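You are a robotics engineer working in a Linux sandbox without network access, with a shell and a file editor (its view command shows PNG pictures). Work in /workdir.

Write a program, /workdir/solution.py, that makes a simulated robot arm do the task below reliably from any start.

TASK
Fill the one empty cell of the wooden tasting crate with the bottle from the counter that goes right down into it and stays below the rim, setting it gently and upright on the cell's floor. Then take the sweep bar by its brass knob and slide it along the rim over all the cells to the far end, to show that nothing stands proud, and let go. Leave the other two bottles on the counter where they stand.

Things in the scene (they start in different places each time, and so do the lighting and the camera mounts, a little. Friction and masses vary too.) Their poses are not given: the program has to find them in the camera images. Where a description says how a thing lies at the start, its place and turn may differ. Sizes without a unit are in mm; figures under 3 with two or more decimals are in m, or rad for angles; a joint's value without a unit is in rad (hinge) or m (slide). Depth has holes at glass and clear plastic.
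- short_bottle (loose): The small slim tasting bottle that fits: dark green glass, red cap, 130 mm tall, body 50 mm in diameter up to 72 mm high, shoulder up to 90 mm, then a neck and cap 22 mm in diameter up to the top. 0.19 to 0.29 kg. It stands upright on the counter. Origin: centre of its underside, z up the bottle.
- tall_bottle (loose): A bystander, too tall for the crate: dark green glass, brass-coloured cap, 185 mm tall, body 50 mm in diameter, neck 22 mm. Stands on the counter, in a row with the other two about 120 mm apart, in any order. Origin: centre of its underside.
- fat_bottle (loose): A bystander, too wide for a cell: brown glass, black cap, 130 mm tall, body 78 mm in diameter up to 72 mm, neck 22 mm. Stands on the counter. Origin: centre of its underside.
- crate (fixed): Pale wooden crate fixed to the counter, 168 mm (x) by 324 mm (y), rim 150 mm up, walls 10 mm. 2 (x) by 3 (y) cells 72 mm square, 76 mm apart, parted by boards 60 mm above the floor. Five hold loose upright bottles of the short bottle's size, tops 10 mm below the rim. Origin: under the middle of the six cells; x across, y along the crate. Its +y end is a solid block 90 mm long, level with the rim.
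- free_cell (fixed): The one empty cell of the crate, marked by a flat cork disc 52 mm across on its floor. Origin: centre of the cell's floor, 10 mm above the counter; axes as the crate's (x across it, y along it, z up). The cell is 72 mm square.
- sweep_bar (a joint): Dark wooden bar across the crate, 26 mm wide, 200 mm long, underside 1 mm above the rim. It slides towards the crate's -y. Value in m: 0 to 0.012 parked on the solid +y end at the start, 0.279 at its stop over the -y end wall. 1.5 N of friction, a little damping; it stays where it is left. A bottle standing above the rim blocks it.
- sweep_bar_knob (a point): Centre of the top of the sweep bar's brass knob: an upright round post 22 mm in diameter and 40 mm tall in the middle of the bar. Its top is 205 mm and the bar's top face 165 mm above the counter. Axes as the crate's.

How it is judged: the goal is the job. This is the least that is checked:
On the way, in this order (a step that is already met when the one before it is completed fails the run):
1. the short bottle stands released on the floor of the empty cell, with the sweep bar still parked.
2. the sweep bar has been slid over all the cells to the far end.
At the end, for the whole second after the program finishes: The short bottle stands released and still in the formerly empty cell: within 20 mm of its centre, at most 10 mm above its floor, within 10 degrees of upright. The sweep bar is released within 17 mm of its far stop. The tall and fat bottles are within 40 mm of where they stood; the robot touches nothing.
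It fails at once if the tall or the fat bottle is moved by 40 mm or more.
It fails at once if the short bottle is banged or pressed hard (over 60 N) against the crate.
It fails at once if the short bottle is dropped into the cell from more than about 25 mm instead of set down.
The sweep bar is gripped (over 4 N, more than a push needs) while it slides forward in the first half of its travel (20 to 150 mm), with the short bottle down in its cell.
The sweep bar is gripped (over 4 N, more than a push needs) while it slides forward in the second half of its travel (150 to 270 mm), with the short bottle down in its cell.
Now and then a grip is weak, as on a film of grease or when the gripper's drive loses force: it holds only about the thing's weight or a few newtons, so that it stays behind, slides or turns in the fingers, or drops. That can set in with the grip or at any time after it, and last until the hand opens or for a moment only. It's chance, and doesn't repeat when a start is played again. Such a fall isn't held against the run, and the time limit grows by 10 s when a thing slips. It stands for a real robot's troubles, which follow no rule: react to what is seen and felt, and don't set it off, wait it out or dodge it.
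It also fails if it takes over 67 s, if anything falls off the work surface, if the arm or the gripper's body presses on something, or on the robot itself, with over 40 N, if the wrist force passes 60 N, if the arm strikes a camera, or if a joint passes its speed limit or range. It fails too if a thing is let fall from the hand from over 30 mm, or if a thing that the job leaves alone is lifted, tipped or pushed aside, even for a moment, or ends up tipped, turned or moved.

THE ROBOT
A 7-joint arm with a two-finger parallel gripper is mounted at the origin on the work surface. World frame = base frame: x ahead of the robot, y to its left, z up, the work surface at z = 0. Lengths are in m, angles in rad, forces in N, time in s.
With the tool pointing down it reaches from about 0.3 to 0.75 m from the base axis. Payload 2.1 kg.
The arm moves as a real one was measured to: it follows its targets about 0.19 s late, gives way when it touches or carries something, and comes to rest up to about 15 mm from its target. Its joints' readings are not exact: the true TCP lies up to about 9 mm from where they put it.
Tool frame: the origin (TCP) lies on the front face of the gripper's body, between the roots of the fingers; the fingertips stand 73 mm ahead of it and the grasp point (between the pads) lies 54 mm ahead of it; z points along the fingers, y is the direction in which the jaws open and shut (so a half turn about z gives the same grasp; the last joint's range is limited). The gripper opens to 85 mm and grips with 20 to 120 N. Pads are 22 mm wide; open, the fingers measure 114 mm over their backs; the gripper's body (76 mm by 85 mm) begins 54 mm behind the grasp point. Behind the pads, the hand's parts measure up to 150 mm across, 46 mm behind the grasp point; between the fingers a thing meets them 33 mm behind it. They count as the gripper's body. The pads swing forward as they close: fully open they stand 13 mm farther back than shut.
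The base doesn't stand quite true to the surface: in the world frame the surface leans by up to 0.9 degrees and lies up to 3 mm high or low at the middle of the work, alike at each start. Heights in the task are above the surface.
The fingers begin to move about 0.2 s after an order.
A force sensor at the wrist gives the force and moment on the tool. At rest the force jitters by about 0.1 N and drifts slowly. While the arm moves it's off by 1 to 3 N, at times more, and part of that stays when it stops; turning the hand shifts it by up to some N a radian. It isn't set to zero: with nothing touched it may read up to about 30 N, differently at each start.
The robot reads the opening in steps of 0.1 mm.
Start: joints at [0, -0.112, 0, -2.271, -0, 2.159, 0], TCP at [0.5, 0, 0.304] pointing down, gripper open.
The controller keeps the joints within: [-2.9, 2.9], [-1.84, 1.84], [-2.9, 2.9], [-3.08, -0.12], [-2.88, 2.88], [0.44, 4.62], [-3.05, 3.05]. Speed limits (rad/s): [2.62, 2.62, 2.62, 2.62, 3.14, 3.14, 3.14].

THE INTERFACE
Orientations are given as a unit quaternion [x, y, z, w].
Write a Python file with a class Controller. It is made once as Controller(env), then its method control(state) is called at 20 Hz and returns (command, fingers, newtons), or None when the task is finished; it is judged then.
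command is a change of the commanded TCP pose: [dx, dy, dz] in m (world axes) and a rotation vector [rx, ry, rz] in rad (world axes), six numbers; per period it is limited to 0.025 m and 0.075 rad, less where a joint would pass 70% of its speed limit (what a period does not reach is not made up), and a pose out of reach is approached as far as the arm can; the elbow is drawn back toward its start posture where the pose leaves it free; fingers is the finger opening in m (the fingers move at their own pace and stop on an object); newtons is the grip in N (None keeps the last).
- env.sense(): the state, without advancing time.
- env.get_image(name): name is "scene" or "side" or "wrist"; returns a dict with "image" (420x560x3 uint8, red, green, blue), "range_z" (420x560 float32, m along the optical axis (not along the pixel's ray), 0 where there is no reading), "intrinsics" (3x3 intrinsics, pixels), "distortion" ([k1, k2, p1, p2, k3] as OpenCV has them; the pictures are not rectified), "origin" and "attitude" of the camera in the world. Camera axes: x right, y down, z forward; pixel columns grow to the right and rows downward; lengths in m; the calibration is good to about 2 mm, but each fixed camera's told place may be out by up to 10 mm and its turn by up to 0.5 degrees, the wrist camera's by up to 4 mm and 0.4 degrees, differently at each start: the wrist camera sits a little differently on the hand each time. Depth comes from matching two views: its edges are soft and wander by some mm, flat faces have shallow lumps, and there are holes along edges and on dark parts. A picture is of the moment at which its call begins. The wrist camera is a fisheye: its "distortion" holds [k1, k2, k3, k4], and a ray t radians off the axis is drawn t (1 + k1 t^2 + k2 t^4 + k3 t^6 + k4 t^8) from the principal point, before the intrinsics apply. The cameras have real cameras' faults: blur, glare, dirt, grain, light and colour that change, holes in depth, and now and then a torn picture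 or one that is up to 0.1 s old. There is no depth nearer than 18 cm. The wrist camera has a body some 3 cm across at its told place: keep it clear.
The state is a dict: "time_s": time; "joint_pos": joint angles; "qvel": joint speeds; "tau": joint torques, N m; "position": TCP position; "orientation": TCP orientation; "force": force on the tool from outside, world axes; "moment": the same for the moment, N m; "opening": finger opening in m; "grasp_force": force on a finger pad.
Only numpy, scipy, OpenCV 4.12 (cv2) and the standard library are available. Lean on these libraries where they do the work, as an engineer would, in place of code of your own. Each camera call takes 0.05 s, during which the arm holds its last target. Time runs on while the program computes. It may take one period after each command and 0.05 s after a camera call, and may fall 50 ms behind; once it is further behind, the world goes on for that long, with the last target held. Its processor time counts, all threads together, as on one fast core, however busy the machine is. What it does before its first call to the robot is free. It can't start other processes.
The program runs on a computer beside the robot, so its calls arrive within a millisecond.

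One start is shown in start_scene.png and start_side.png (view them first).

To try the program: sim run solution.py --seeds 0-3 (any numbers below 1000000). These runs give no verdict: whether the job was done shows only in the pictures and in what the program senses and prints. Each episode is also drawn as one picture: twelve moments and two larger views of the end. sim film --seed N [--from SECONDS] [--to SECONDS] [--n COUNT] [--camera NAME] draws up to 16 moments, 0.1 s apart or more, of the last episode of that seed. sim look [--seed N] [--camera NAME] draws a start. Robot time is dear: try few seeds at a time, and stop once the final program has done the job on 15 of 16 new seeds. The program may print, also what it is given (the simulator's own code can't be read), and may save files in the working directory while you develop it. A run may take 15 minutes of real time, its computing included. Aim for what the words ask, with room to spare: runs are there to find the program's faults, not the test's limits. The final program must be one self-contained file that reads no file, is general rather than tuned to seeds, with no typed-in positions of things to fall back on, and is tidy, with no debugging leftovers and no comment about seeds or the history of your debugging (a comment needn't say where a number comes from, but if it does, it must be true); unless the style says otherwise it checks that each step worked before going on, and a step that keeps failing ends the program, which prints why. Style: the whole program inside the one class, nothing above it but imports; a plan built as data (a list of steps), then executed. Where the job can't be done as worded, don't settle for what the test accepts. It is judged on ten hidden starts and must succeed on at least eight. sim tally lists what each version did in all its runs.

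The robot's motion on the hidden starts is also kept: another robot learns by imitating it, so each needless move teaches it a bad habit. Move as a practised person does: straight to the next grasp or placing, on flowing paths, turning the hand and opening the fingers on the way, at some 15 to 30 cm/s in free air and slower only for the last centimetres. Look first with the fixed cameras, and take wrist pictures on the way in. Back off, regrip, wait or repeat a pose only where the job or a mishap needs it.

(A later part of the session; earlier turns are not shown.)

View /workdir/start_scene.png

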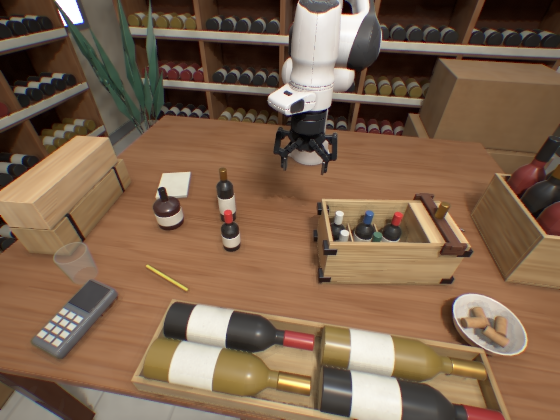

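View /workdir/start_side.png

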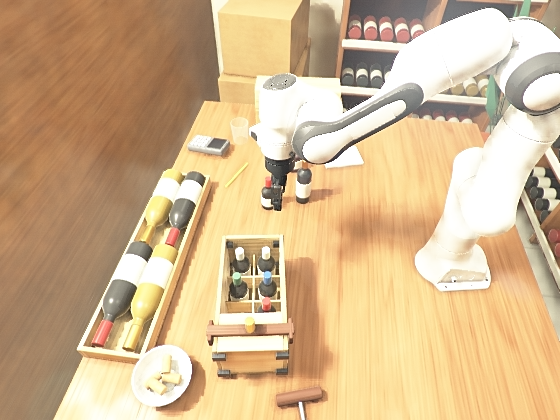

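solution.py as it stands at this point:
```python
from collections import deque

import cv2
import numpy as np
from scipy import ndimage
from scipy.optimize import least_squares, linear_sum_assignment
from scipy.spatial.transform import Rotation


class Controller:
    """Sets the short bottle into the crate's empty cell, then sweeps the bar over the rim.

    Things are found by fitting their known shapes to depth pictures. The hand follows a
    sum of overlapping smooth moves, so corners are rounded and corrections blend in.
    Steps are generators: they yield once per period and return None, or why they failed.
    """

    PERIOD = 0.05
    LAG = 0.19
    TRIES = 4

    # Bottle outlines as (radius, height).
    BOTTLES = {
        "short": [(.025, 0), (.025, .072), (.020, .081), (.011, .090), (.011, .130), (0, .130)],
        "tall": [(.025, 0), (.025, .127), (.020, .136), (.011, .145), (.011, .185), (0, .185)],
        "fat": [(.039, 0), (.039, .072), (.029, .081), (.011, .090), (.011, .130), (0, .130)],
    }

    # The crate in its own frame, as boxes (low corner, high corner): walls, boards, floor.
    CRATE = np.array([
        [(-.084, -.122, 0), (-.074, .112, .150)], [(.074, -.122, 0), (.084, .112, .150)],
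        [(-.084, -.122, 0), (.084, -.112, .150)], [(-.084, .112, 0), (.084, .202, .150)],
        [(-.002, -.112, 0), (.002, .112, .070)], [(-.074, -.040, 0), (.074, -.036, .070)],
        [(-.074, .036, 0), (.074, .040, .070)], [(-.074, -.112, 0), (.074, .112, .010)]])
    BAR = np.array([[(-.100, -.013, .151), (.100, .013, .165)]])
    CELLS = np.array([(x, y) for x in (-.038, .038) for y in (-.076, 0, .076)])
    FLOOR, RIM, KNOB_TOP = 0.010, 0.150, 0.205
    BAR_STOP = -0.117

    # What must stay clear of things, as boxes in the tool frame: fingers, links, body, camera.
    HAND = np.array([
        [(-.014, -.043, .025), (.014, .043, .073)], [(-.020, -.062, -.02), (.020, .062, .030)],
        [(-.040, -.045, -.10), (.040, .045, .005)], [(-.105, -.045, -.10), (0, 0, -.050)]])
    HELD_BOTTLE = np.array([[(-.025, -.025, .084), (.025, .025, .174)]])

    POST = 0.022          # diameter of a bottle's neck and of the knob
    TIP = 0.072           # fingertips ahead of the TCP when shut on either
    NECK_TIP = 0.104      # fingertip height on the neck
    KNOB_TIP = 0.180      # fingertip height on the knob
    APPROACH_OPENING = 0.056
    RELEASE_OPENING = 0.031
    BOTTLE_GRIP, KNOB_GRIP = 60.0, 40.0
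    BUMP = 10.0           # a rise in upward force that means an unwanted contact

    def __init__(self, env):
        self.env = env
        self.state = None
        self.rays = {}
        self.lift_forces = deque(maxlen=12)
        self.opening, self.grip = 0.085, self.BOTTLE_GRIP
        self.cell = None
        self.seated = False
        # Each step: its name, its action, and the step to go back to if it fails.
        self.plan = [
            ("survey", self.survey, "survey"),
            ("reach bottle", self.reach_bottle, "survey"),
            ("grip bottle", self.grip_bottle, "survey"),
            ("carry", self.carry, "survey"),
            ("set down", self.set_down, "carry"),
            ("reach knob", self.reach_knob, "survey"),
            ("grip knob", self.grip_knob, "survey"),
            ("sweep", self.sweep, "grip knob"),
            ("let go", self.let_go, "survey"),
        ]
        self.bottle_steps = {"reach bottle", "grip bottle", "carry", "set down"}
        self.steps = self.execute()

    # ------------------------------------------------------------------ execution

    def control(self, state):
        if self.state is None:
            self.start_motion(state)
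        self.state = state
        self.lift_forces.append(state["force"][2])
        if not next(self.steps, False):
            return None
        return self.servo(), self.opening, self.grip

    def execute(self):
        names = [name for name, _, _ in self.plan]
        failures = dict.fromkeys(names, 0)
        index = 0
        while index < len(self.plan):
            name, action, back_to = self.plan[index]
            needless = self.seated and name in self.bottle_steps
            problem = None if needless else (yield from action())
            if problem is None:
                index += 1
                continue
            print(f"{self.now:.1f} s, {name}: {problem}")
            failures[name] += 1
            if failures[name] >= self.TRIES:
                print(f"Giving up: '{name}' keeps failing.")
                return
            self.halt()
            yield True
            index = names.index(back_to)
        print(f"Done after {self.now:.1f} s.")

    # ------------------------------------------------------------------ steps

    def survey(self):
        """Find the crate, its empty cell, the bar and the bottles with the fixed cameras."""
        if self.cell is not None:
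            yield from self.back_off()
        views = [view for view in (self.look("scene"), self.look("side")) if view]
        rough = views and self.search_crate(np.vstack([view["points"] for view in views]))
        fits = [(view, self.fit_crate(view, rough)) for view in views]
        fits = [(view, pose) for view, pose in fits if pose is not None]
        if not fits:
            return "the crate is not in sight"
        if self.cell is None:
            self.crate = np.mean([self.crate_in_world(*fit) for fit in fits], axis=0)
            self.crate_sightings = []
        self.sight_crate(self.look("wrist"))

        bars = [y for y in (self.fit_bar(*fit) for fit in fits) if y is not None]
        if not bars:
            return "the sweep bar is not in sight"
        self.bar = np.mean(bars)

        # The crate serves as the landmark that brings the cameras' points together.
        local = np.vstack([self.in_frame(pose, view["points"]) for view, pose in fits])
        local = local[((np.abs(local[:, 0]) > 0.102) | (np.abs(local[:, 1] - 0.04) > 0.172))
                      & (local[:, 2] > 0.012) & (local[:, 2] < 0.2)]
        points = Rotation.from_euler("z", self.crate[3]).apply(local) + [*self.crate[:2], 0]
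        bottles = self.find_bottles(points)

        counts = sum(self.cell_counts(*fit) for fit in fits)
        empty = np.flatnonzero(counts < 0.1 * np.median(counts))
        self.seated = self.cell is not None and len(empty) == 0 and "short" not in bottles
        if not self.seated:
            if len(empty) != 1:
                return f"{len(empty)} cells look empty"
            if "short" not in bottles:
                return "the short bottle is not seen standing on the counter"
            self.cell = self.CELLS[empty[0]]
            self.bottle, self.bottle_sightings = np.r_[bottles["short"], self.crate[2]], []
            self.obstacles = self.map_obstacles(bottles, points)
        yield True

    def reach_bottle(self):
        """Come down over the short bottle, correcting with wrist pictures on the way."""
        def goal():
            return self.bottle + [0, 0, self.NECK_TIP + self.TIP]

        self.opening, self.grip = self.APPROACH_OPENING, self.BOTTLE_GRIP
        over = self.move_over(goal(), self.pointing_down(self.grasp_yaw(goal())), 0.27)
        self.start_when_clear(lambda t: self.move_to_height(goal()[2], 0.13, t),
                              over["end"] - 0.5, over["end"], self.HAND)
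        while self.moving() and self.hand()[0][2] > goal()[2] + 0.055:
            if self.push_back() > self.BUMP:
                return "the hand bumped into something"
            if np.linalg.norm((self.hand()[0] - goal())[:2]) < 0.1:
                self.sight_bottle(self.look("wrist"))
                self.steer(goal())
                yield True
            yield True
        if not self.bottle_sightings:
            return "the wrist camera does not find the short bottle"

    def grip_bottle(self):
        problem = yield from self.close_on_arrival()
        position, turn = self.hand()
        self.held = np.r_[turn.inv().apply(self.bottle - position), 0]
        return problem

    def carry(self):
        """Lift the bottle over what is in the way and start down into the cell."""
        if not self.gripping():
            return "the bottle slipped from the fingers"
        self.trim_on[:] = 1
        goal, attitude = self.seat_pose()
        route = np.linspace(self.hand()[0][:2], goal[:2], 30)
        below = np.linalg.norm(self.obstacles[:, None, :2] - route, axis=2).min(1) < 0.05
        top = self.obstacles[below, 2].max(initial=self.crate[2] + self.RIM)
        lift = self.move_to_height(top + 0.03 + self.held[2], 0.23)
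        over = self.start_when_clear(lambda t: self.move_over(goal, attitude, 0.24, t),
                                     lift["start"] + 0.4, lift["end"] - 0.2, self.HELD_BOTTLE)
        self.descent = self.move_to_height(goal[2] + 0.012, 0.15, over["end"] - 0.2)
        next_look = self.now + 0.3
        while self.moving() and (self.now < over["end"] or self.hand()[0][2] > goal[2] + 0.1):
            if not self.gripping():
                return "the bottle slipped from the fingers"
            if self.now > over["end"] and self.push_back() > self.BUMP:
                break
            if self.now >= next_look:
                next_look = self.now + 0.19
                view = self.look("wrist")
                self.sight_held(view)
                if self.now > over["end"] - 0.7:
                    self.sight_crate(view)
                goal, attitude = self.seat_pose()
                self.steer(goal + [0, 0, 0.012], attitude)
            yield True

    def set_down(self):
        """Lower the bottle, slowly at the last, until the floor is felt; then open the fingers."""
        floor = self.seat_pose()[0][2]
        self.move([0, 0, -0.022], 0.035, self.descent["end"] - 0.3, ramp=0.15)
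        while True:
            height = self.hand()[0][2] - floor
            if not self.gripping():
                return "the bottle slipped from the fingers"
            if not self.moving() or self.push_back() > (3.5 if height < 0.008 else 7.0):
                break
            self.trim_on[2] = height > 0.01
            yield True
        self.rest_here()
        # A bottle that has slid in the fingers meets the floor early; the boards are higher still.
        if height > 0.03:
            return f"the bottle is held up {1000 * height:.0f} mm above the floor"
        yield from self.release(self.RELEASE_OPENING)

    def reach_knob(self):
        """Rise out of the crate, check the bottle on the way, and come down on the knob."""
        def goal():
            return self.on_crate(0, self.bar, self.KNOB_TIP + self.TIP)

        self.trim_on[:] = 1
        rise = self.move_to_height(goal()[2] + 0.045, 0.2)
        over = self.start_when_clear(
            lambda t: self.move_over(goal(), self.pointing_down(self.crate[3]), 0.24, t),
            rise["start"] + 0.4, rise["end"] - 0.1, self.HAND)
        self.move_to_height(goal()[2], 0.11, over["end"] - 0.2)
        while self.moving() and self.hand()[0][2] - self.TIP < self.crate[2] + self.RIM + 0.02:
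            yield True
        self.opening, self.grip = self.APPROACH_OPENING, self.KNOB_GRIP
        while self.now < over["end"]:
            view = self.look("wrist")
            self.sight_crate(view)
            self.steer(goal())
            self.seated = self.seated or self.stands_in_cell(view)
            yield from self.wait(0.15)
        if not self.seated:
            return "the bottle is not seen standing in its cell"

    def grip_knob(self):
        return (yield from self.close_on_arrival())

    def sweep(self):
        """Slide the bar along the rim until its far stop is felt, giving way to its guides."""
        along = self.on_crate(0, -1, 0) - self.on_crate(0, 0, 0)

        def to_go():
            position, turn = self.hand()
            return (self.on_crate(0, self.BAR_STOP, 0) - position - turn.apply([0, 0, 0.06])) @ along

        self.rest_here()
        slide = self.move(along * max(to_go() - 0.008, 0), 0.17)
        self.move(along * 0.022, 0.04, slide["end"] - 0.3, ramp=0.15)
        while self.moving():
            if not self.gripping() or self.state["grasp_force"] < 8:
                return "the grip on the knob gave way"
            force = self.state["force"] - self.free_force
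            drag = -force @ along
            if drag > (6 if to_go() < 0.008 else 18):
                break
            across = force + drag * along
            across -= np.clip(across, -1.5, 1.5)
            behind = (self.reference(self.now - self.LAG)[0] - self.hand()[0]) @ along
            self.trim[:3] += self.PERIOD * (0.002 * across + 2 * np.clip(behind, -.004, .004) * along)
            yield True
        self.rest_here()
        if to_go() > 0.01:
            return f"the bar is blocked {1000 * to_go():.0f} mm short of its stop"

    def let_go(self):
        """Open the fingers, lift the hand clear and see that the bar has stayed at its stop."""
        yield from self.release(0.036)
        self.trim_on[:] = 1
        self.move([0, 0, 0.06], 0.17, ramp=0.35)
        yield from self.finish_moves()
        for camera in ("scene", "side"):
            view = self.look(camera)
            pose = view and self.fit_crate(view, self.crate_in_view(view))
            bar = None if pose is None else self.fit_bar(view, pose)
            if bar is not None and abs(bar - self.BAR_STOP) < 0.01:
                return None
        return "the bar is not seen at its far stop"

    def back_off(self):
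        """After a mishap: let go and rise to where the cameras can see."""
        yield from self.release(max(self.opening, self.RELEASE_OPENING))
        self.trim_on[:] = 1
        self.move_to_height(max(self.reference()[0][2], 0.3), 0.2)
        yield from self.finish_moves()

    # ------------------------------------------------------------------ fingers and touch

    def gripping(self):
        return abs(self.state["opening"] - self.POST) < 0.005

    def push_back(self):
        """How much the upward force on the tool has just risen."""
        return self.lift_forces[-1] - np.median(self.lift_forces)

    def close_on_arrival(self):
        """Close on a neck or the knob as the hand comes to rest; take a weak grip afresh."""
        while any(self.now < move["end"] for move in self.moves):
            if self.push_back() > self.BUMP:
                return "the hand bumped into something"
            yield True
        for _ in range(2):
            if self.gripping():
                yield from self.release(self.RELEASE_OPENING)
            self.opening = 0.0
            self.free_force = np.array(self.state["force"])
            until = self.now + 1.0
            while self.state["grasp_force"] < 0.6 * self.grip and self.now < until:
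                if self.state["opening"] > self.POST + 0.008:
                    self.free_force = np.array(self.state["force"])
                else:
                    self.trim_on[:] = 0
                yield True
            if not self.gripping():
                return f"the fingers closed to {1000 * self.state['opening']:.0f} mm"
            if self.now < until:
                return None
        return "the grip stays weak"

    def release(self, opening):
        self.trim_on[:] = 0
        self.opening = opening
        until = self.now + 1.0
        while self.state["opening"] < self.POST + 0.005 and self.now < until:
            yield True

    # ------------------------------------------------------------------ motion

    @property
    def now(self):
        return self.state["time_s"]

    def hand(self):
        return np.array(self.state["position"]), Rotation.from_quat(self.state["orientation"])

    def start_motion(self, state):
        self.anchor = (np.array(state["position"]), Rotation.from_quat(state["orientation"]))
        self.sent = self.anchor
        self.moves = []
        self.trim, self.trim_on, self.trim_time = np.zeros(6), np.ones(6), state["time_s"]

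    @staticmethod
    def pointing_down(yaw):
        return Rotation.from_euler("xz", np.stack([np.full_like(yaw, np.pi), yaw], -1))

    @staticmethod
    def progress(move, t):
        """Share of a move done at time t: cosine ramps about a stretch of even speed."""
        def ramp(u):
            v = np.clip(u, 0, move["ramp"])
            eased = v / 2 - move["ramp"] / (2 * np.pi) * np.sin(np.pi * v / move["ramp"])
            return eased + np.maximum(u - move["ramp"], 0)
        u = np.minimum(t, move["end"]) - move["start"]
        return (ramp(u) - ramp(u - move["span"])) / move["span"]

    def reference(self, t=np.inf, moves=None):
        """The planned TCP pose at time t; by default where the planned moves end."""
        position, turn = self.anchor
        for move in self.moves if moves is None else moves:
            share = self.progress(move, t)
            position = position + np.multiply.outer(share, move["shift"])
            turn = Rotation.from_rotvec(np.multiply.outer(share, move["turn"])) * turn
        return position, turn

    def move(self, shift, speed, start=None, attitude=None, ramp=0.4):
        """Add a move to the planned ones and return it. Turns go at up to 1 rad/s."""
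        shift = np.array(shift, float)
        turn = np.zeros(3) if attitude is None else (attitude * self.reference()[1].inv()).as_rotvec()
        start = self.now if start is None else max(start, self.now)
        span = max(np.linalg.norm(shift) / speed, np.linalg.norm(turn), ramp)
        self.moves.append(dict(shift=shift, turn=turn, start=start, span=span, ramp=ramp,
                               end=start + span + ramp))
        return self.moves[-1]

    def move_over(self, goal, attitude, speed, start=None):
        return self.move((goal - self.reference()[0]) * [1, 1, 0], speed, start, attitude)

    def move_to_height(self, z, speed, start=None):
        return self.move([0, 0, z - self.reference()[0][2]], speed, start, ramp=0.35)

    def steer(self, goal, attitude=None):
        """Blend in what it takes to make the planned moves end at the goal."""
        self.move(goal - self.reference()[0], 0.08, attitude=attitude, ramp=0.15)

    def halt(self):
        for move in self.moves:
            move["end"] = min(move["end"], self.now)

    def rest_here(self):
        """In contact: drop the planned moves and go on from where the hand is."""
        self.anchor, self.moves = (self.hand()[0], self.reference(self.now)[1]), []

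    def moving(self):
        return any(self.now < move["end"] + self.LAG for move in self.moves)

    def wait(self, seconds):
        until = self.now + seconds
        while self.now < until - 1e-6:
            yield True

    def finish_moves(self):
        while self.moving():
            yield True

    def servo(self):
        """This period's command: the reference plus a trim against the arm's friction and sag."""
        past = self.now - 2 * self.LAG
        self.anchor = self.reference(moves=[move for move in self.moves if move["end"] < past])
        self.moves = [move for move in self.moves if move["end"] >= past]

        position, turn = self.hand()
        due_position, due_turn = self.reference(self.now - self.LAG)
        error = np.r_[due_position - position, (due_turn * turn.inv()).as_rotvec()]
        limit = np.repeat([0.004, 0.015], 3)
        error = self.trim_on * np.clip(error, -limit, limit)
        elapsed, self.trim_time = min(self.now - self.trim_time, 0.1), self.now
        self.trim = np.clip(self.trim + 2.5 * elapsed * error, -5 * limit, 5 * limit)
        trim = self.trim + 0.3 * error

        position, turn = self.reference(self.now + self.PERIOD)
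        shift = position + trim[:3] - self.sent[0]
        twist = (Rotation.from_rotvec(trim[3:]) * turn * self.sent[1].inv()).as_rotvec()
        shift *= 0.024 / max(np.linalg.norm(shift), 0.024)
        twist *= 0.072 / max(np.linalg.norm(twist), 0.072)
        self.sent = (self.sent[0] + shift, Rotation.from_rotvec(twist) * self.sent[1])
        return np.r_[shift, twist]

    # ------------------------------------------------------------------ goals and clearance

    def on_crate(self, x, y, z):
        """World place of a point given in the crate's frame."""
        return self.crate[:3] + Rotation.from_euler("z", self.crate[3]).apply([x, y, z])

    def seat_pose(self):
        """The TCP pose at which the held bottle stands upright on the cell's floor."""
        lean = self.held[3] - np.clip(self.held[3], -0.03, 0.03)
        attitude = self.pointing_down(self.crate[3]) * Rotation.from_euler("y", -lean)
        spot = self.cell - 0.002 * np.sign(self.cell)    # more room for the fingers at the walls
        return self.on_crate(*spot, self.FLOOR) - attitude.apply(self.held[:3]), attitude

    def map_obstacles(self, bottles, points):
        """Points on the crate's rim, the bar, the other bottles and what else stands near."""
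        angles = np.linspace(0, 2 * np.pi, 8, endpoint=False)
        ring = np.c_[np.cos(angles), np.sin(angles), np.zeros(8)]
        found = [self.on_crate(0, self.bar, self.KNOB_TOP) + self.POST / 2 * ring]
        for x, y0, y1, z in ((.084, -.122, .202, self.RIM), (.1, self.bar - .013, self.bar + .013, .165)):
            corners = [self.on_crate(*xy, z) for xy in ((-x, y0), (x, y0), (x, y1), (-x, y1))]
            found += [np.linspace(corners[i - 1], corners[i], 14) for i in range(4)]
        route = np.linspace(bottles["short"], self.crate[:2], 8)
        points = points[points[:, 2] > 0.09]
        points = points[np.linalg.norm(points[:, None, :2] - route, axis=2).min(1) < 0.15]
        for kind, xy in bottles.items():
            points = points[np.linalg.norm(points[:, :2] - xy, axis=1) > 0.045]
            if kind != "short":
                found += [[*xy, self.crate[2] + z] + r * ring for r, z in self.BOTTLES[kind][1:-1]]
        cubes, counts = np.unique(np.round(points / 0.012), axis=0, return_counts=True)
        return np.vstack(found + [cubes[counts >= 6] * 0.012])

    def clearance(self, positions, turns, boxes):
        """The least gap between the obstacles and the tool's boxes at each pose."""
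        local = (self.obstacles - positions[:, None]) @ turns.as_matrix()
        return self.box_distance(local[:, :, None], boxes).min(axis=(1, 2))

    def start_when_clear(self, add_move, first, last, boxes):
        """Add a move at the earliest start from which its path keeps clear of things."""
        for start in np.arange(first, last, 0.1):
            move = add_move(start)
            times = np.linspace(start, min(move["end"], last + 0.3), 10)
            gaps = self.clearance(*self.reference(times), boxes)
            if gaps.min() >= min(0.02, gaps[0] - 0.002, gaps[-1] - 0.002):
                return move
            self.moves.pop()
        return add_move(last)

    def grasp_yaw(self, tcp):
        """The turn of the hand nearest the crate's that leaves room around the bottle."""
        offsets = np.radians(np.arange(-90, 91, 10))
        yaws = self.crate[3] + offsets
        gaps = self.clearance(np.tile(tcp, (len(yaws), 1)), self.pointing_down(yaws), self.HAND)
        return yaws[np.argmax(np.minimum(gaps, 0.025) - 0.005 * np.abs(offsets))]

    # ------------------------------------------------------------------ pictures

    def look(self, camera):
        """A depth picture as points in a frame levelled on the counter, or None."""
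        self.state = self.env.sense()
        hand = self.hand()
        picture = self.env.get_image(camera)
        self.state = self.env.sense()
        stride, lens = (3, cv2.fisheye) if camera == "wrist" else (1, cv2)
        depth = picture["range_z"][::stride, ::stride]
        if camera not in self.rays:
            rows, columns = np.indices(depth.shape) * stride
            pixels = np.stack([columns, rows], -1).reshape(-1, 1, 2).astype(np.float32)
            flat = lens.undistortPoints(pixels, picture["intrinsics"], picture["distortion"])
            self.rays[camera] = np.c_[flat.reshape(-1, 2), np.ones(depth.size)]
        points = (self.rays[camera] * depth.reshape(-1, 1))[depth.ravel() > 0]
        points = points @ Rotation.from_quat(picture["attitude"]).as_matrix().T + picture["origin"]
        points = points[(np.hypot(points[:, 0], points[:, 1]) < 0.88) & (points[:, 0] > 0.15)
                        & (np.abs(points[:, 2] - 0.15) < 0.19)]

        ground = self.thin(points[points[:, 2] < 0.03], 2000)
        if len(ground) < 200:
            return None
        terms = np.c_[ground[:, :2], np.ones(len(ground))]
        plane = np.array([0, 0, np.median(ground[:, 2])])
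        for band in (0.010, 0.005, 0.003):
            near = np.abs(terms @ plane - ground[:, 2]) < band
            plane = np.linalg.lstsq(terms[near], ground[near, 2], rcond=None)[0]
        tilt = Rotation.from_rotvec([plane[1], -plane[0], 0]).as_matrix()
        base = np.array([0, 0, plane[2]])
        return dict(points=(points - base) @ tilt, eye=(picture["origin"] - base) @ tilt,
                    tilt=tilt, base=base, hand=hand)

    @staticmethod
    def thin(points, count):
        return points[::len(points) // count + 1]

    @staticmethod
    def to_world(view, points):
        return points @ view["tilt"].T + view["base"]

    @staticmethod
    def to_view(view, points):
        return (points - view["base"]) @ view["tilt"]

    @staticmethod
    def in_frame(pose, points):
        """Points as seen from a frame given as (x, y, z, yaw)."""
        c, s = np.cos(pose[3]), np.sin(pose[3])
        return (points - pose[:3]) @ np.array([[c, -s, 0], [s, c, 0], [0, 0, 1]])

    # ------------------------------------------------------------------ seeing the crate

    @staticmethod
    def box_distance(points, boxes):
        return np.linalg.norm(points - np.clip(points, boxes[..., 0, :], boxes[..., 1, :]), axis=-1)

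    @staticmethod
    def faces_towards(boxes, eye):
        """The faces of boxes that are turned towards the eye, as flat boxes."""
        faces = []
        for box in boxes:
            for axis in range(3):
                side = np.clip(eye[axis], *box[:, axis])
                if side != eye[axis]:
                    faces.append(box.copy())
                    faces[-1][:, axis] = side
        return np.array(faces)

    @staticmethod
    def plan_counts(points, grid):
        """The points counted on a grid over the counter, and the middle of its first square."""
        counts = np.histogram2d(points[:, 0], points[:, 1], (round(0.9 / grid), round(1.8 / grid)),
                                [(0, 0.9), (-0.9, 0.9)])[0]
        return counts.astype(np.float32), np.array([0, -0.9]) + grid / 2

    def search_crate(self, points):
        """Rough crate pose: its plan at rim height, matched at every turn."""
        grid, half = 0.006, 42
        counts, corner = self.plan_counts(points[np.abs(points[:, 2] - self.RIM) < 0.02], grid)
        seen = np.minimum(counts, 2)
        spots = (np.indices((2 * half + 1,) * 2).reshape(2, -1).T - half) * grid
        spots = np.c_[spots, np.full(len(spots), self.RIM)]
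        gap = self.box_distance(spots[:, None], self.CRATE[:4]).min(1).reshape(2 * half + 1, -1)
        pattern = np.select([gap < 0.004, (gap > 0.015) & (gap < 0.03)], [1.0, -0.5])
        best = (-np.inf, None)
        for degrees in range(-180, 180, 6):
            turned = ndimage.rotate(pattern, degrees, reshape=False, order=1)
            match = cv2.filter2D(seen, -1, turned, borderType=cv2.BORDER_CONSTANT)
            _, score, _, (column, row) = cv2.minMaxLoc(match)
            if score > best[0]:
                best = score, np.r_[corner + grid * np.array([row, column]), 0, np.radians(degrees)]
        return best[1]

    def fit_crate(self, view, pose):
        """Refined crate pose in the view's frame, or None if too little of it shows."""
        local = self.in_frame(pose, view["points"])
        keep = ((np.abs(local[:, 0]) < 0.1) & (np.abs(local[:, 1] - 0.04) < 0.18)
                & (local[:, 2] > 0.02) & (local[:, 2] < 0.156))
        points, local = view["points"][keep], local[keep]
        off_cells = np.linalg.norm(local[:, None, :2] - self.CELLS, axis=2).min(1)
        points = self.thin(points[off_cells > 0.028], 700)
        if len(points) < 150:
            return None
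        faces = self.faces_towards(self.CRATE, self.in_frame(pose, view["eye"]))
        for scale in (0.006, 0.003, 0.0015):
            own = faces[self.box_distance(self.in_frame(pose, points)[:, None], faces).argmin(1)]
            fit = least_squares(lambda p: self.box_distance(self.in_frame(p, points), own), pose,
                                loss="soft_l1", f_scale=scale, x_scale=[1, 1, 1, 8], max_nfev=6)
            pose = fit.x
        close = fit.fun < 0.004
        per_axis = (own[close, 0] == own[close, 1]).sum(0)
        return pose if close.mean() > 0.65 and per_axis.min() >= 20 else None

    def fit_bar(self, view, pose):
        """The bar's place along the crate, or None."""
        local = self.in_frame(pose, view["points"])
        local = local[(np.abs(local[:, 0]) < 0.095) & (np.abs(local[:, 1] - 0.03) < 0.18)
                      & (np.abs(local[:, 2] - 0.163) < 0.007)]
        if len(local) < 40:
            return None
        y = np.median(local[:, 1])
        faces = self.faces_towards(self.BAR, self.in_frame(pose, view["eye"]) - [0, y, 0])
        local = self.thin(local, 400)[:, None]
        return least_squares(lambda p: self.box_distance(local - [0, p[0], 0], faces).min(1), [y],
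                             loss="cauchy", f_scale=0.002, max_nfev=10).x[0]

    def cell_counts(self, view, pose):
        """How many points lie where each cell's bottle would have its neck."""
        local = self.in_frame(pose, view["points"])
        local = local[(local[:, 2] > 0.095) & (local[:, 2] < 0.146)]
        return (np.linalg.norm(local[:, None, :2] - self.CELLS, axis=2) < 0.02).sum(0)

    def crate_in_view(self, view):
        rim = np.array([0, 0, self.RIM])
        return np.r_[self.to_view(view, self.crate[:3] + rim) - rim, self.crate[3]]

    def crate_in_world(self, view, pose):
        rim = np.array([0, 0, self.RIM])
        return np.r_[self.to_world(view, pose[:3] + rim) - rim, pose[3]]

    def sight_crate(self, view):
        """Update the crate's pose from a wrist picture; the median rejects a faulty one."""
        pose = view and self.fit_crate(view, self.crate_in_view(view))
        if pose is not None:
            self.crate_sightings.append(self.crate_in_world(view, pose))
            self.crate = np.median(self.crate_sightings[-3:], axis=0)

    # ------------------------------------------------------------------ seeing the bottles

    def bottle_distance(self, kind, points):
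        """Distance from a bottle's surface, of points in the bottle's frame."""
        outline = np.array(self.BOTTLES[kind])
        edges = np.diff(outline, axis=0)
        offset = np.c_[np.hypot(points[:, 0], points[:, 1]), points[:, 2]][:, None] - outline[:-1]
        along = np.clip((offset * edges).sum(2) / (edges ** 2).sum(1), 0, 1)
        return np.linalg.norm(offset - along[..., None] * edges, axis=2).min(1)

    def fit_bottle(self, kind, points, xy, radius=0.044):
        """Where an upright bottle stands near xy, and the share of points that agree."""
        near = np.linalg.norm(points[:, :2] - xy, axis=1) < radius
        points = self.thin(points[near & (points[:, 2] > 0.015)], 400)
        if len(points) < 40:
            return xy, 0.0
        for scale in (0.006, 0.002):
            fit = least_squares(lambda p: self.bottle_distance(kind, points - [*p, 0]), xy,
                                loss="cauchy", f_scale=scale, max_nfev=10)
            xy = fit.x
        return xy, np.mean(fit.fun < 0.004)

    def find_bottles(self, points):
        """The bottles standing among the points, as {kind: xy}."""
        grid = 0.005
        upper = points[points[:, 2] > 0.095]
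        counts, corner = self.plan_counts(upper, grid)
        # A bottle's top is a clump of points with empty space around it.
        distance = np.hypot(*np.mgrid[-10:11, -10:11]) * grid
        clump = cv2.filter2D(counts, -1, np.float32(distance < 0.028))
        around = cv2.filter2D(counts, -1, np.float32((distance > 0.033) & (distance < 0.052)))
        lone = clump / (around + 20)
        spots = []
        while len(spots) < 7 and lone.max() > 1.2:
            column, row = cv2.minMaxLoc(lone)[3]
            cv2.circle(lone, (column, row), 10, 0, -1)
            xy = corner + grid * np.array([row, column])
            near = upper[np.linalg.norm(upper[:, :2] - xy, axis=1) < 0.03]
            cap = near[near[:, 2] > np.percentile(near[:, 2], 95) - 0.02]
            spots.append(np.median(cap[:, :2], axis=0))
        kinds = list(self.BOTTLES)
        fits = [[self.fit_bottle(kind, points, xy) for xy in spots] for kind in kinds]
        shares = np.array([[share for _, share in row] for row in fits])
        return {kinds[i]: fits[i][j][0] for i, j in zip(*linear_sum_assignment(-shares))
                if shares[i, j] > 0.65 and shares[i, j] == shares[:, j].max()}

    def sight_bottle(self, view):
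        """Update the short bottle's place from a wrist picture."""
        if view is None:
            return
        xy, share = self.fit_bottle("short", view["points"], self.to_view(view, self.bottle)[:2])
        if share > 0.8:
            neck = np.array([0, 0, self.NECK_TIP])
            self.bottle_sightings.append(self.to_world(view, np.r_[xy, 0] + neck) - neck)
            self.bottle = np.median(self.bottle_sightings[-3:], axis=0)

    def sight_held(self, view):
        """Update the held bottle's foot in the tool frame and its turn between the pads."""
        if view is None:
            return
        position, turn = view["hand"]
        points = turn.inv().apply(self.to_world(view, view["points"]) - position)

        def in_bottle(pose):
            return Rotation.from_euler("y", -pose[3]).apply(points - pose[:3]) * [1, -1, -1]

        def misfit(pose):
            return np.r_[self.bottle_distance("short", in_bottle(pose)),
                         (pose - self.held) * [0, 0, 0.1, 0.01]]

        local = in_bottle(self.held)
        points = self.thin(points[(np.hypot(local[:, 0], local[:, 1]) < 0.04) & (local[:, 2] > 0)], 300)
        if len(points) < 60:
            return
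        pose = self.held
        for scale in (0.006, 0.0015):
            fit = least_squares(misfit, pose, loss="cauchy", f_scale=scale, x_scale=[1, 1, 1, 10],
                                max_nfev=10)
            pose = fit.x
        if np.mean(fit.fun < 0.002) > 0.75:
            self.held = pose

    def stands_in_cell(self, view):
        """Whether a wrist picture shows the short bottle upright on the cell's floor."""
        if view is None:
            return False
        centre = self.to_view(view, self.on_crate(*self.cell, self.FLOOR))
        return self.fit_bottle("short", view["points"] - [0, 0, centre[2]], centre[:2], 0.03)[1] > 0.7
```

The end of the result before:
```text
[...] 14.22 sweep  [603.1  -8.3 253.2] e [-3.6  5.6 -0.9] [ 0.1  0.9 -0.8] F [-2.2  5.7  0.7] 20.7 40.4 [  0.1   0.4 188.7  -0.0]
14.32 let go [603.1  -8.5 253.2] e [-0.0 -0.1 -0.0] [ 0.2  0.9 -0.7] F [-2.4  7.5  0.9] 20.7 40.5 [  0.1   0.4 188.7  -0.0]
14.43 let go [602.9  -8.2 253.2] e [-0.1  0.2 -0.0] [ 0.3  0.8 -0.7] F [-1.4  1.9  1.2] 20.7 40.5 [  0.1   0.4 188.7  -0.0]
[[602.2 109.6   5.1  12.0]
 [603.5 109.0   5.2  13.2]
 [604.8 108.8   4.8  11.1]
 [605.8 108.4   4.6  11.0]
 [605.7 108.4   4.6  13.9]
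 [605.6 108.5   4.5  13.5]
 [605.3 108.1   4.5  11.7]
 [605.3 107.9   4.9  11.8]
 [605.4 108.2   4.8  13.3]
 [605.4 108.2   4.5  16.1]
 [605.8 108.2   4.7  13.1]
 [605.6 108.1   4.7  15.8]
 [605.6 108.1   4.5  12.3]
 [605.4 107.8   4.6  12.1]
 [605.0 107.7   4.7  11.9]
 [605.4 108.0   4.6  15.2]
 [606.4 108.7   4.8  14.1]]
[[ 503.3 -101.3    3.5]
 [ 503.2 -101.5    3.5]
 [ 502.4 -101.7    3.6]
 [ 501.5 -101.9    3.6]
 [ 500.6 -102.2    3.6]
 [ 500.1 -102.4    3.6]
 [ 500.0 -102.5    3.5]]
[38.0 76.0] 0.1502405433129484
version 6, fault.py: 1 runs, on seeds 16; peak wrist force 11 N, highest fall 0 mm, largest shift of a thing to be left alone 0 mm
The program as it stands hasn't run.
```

```bash
cd /workdir; python3 - <<'E'
s=open('solution.py').read()
s=s.replace('''        return abs(self.state["opening"] - self.POST) < 0.005
''','''        """Whether a neck or the knob is between the pads; a shallow hold reads narrower."""
        return self.POST / 2 < self.state["opening"] < self.POST + 0.005
''')
open('solution.py','w').write(s)
E
sim run solution.py --seeds 100-107
```

```text
seed 100: ran (16.52 s, 0.52 s of it while the program computed)
  peaks (forces smoothed over 0.04 s; joint_speed as a share of its limit): {'wrist_N': 8.53, 'joint_speed': 0.27}
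  printed:
    Done after 15.2 s.
seed 101: ran (15.52 s, 0.53 s of it while the program computed)
  peaks (forces smoothed over 0.04 s; joint_speed as a share of its limit): {'wrist_N': 6.3, 'joint_speed': 0.29}
  printed:
    Done after 14.2 s.
seed 102: ran (14.97 s, 0.52 s of it while the program computed)
  peaks (forces smoothed over 0.04 s; joint_speed as a share of its limit): {'wrist_N': 7.93, 'joint_speed': 0.21}
  printed:
    Done after 13.7 s.
seed 103: ran (14.63 s, 0.53 s of it while the program computed)
  peaks (forces smoothed over 0.04 s; joint_speed as a share of its limit): {'wrist_N': 8.54, 'joint_speed': 0.29}
  printed:
    Done after 13.3 s.
seed 104: ran (14.47 s, 0.47 s of it while the program computed)
  peaks (forces smoothed over 0.04 s; joint_speed as a share of its limit): {'wrist_N': 7.5, 'joint_speed': 0.25}
  printed:
    Done after 13.2 s.
seed 105: ran (20.08 s, 0.88 s of it while the program computed)
  peaks (forces smoothed over 0.04 s; joint_speed as a share of its limit): {'wrist_N': 6.84, 'joint_speed': 0.23}
  printed:
    4.2 s, carry: the bottle slipped from the fingers
    Done after 18.8 s.
seed 106: ran (14.57 s, 0.52 s of it while the program computed)
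  peaks (forces smoothed over 0.04 s; joint_speed as a share of its limit): {'wrist_N': 7.96, 'joint_speed': 0.24}
  printed:
    Done after 13.3 s.
seed 107: ran (13.96 s, 0.46 s of it while the program computed)
  peaks (forces smoothed over 0.04 s; joint_speed as a share of its limit): {'wrist_N': 5.57, 'joint_speed': 0.27}
  printed:
    Done after 12.7 s.
seed 100 drawn, picture: /workdir/pics/film_38_100.png
seed 101 drawn, picture: /workdir/pics/film_38_101.png
seed 102 drawn, picture: /workdir/pics/film_38_102.png
seed 103 drawn, picture: /workdir/pics/film_38_103.png
seed 104 drawn, picture: /workdir/pics/film_38_104.png
seed 105 drawn, picture: /workdir/pics/film_38_105.png
seed 106 drawn, picture: /workdir/pics/film_38_106.png
seed 107 drawn, picture: /workdir/pics/film_38_107.png
8 run
```

```bash
cd /workdir; sim run solution.py --seeds 108-115; sim tally | tail -2
```

View /workdir/pics/film_38_105.png

```text
seed 108: ran (16.02 s, 0.52 s of it while the program computed)
  peaks (forces smoothed over 0.04 s; joint_speed as a share of its limit): {'wrist_N': 7.17, 'joint_speed': 0.23}
  printed:
    Done after 14.7 s.
seed 109: ran (15.7 s, 0.5 s of it while the program computed)
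  peaks (forces smoothed over 0.04 s; joint_speed as a share of its limit): {'wrist_N': 6.67, 'joint_speed': 0.29}
  printed:
    Done after 14.4 s.
seed 110: ran (14.62 s, 0.53 s of it while the program computed)
  peaks (forces smoothed over 0.04 s; joint_speed as a share of its limit): {'wrist_N': 7.5, 'joint_speed': 0.23}
  printed:
    Done after 13.3 s.
seed 111: ran (14.07 s, 0.53 s of it while the program computed)
  peaks (forces smoothed over 0.04 s; joint_speed as a share of its limit): {'wrist_N': 7.4, 'joint_speed': 0.35}
  printed:
    Done after 12.8 s.
seed 112: ran (15.51 s, 0.46 s of it while the program computed)
  peaks (forces smoothed over 0.04 s; joint_speed as a share of its limit): {'wrist_N': 7.6, 'joint_speed': 0.33}
  printed:
    Done after 14.2 s.
seed 113: ran (14.19 s, 0.44 s of it while the program computed)
  peaks (forces smoothed over 0.04 s; joint_speed as a share of its limit): {'wrist_N': 5.98, 'joint_speed': 0.21}
  printed:
    Done after 12.9 s.
seed 114: ran (15.61 s, 0.51 s of it while the program computed)
  peaks (forces smoothed over 0.04 s; joint_speed as a share of its limit): {'wrist_N': 7.28, 'joint_speed': 0.22}
  printed:
    Done after 14.3 s.
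seed 115: ran (15.06 s, 0.46 s of it while the program computed)
  peaks (forces smoothed over 0.04 s; joint_speed as a share of its limit): {'wrist_N': 7.53, 'joint_speed': 0.36}
  printed:
    Done after 13.8 s.
seed 108 drawn, picture: /workdir/pics/film_46_108.png
seed 109 drawn, picture: /workdir/pics/film_46_109.png
seed 110 drawn, picture: /workdir/pics/film_46_110.png
seed 111 drawn, picture: /workdir/pics/film_46_111.png
seed 112 drawn, picture: /workdir/pics/film_46_112.png
seed 113 drawn, picture: /workdir/pics/film_46_113.png
seed 114 drawn, picture: /workdir/pics/film_46_114.png
seed 115 drawn, picture: /workdir/pics/film_46_115.png
8 run
version 6, fault.py: 1 runs, on seeds 16; peak wrist force 11 N, highest fall 0 mm, largest shift of a thing to be left alone 0 mm
version 7, solution.py as it stands: 16 runs, on seeds 100-115; peak wrist force 8 N, highest fall 0 mm, largest shift of a thing to be left alone 0 mm
```

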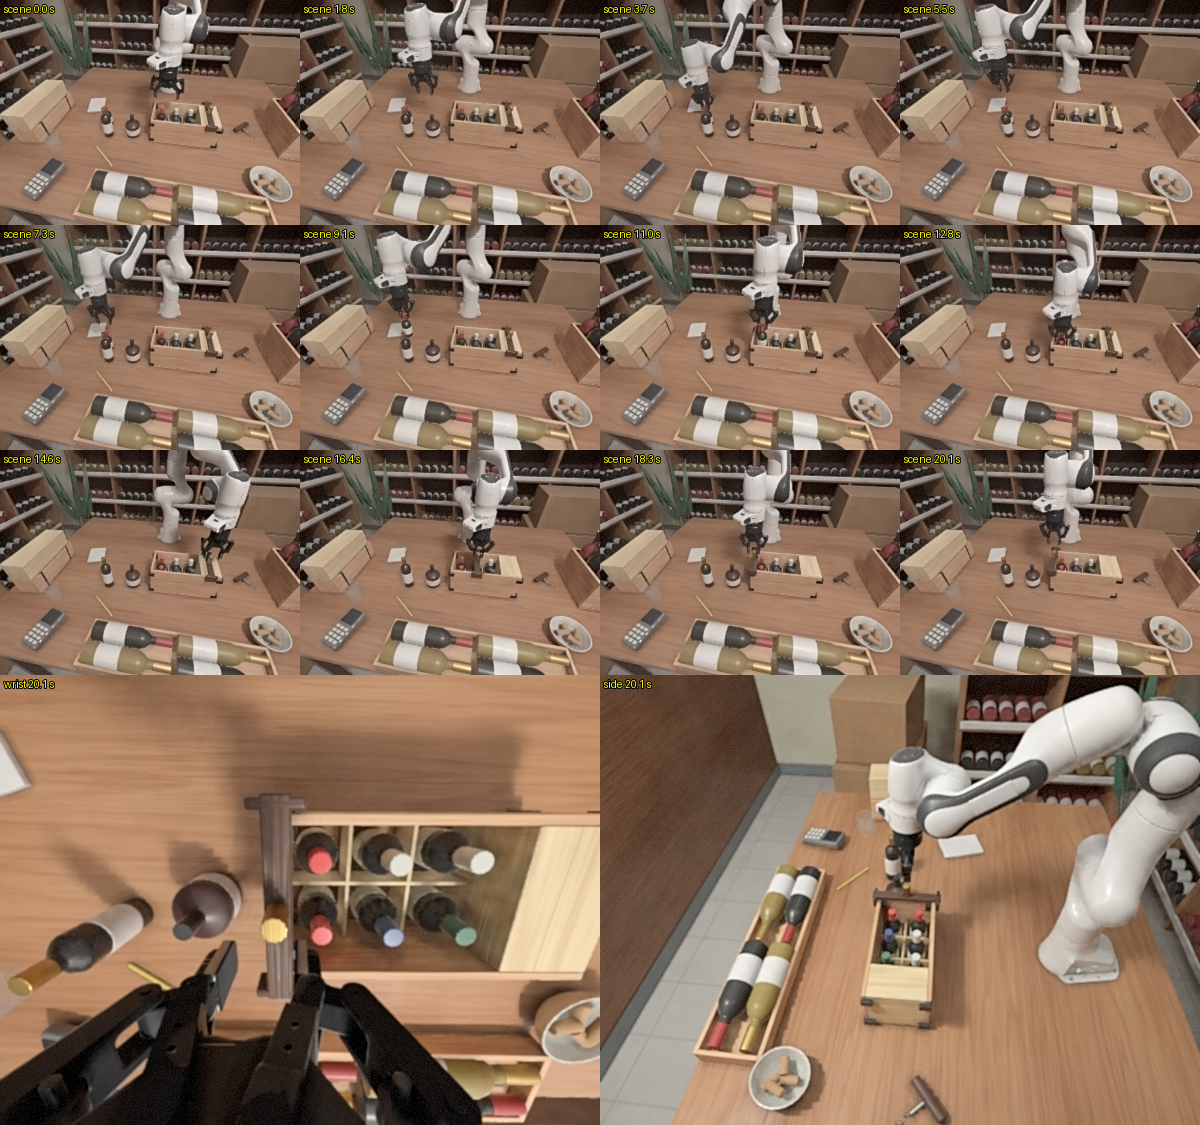

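```bash
cd /workdir; python3 - <<'E'
import cv2,numpy as np,glob
T=[]
for s in range(100,116):
    im=cv2.resize(cv2.imread(glob.glob('pics/film_*_%d.png'%s)[0])[675:,:600],(480,360));cv2.putText(im,str(s),(400,30),0,.9,(0,255,0),2);T.append(im)
cv2.imwrite('pics/ends.png',np.vstack([np.hstack(T[i:i+4]) for i in range(0,16,4)]))
E
grep -n "print(\|open(" solution.py; head -10 solution.py; rm -rf logs __pycache__ dev.py fault.py
```

View /workdir/pics/ends.png

```text
100:            print(f"{self.now:.1f} s, {name}: {problem}")
103:                print(f"Giving up: '{name}' keeps failing.")
108:        print(f"Done after {self.now:.1f} s.")
from collections import deque

import cv2
import numpy as np
from scipy import ndimage
from scipy.optimize import least_squares, linear_sum_assignment
from scipy.spatial.transform import Rotation


class Controller:
```

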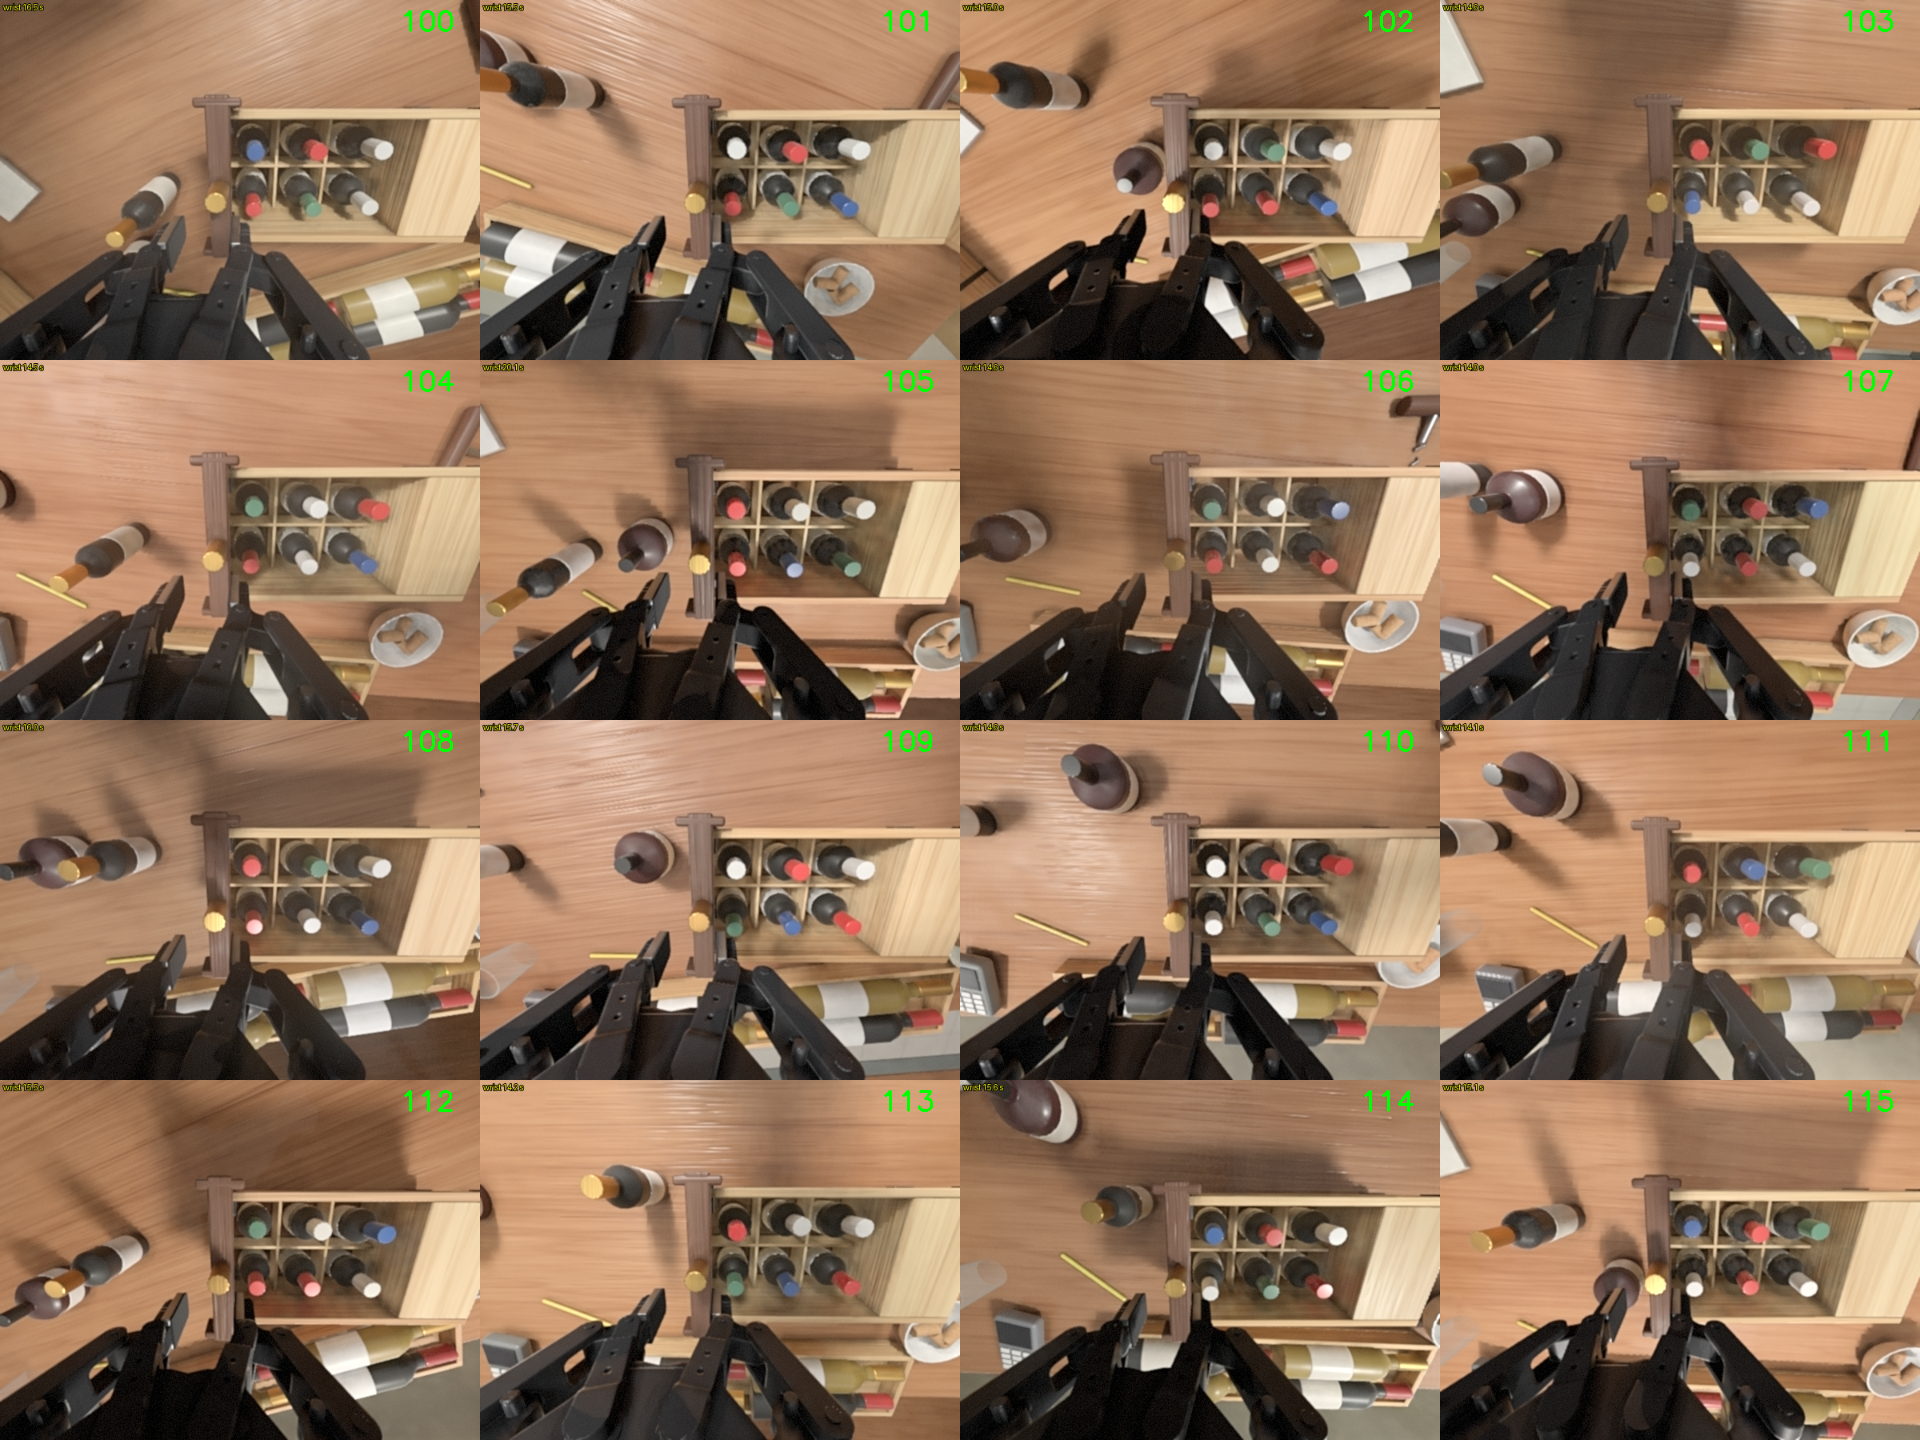

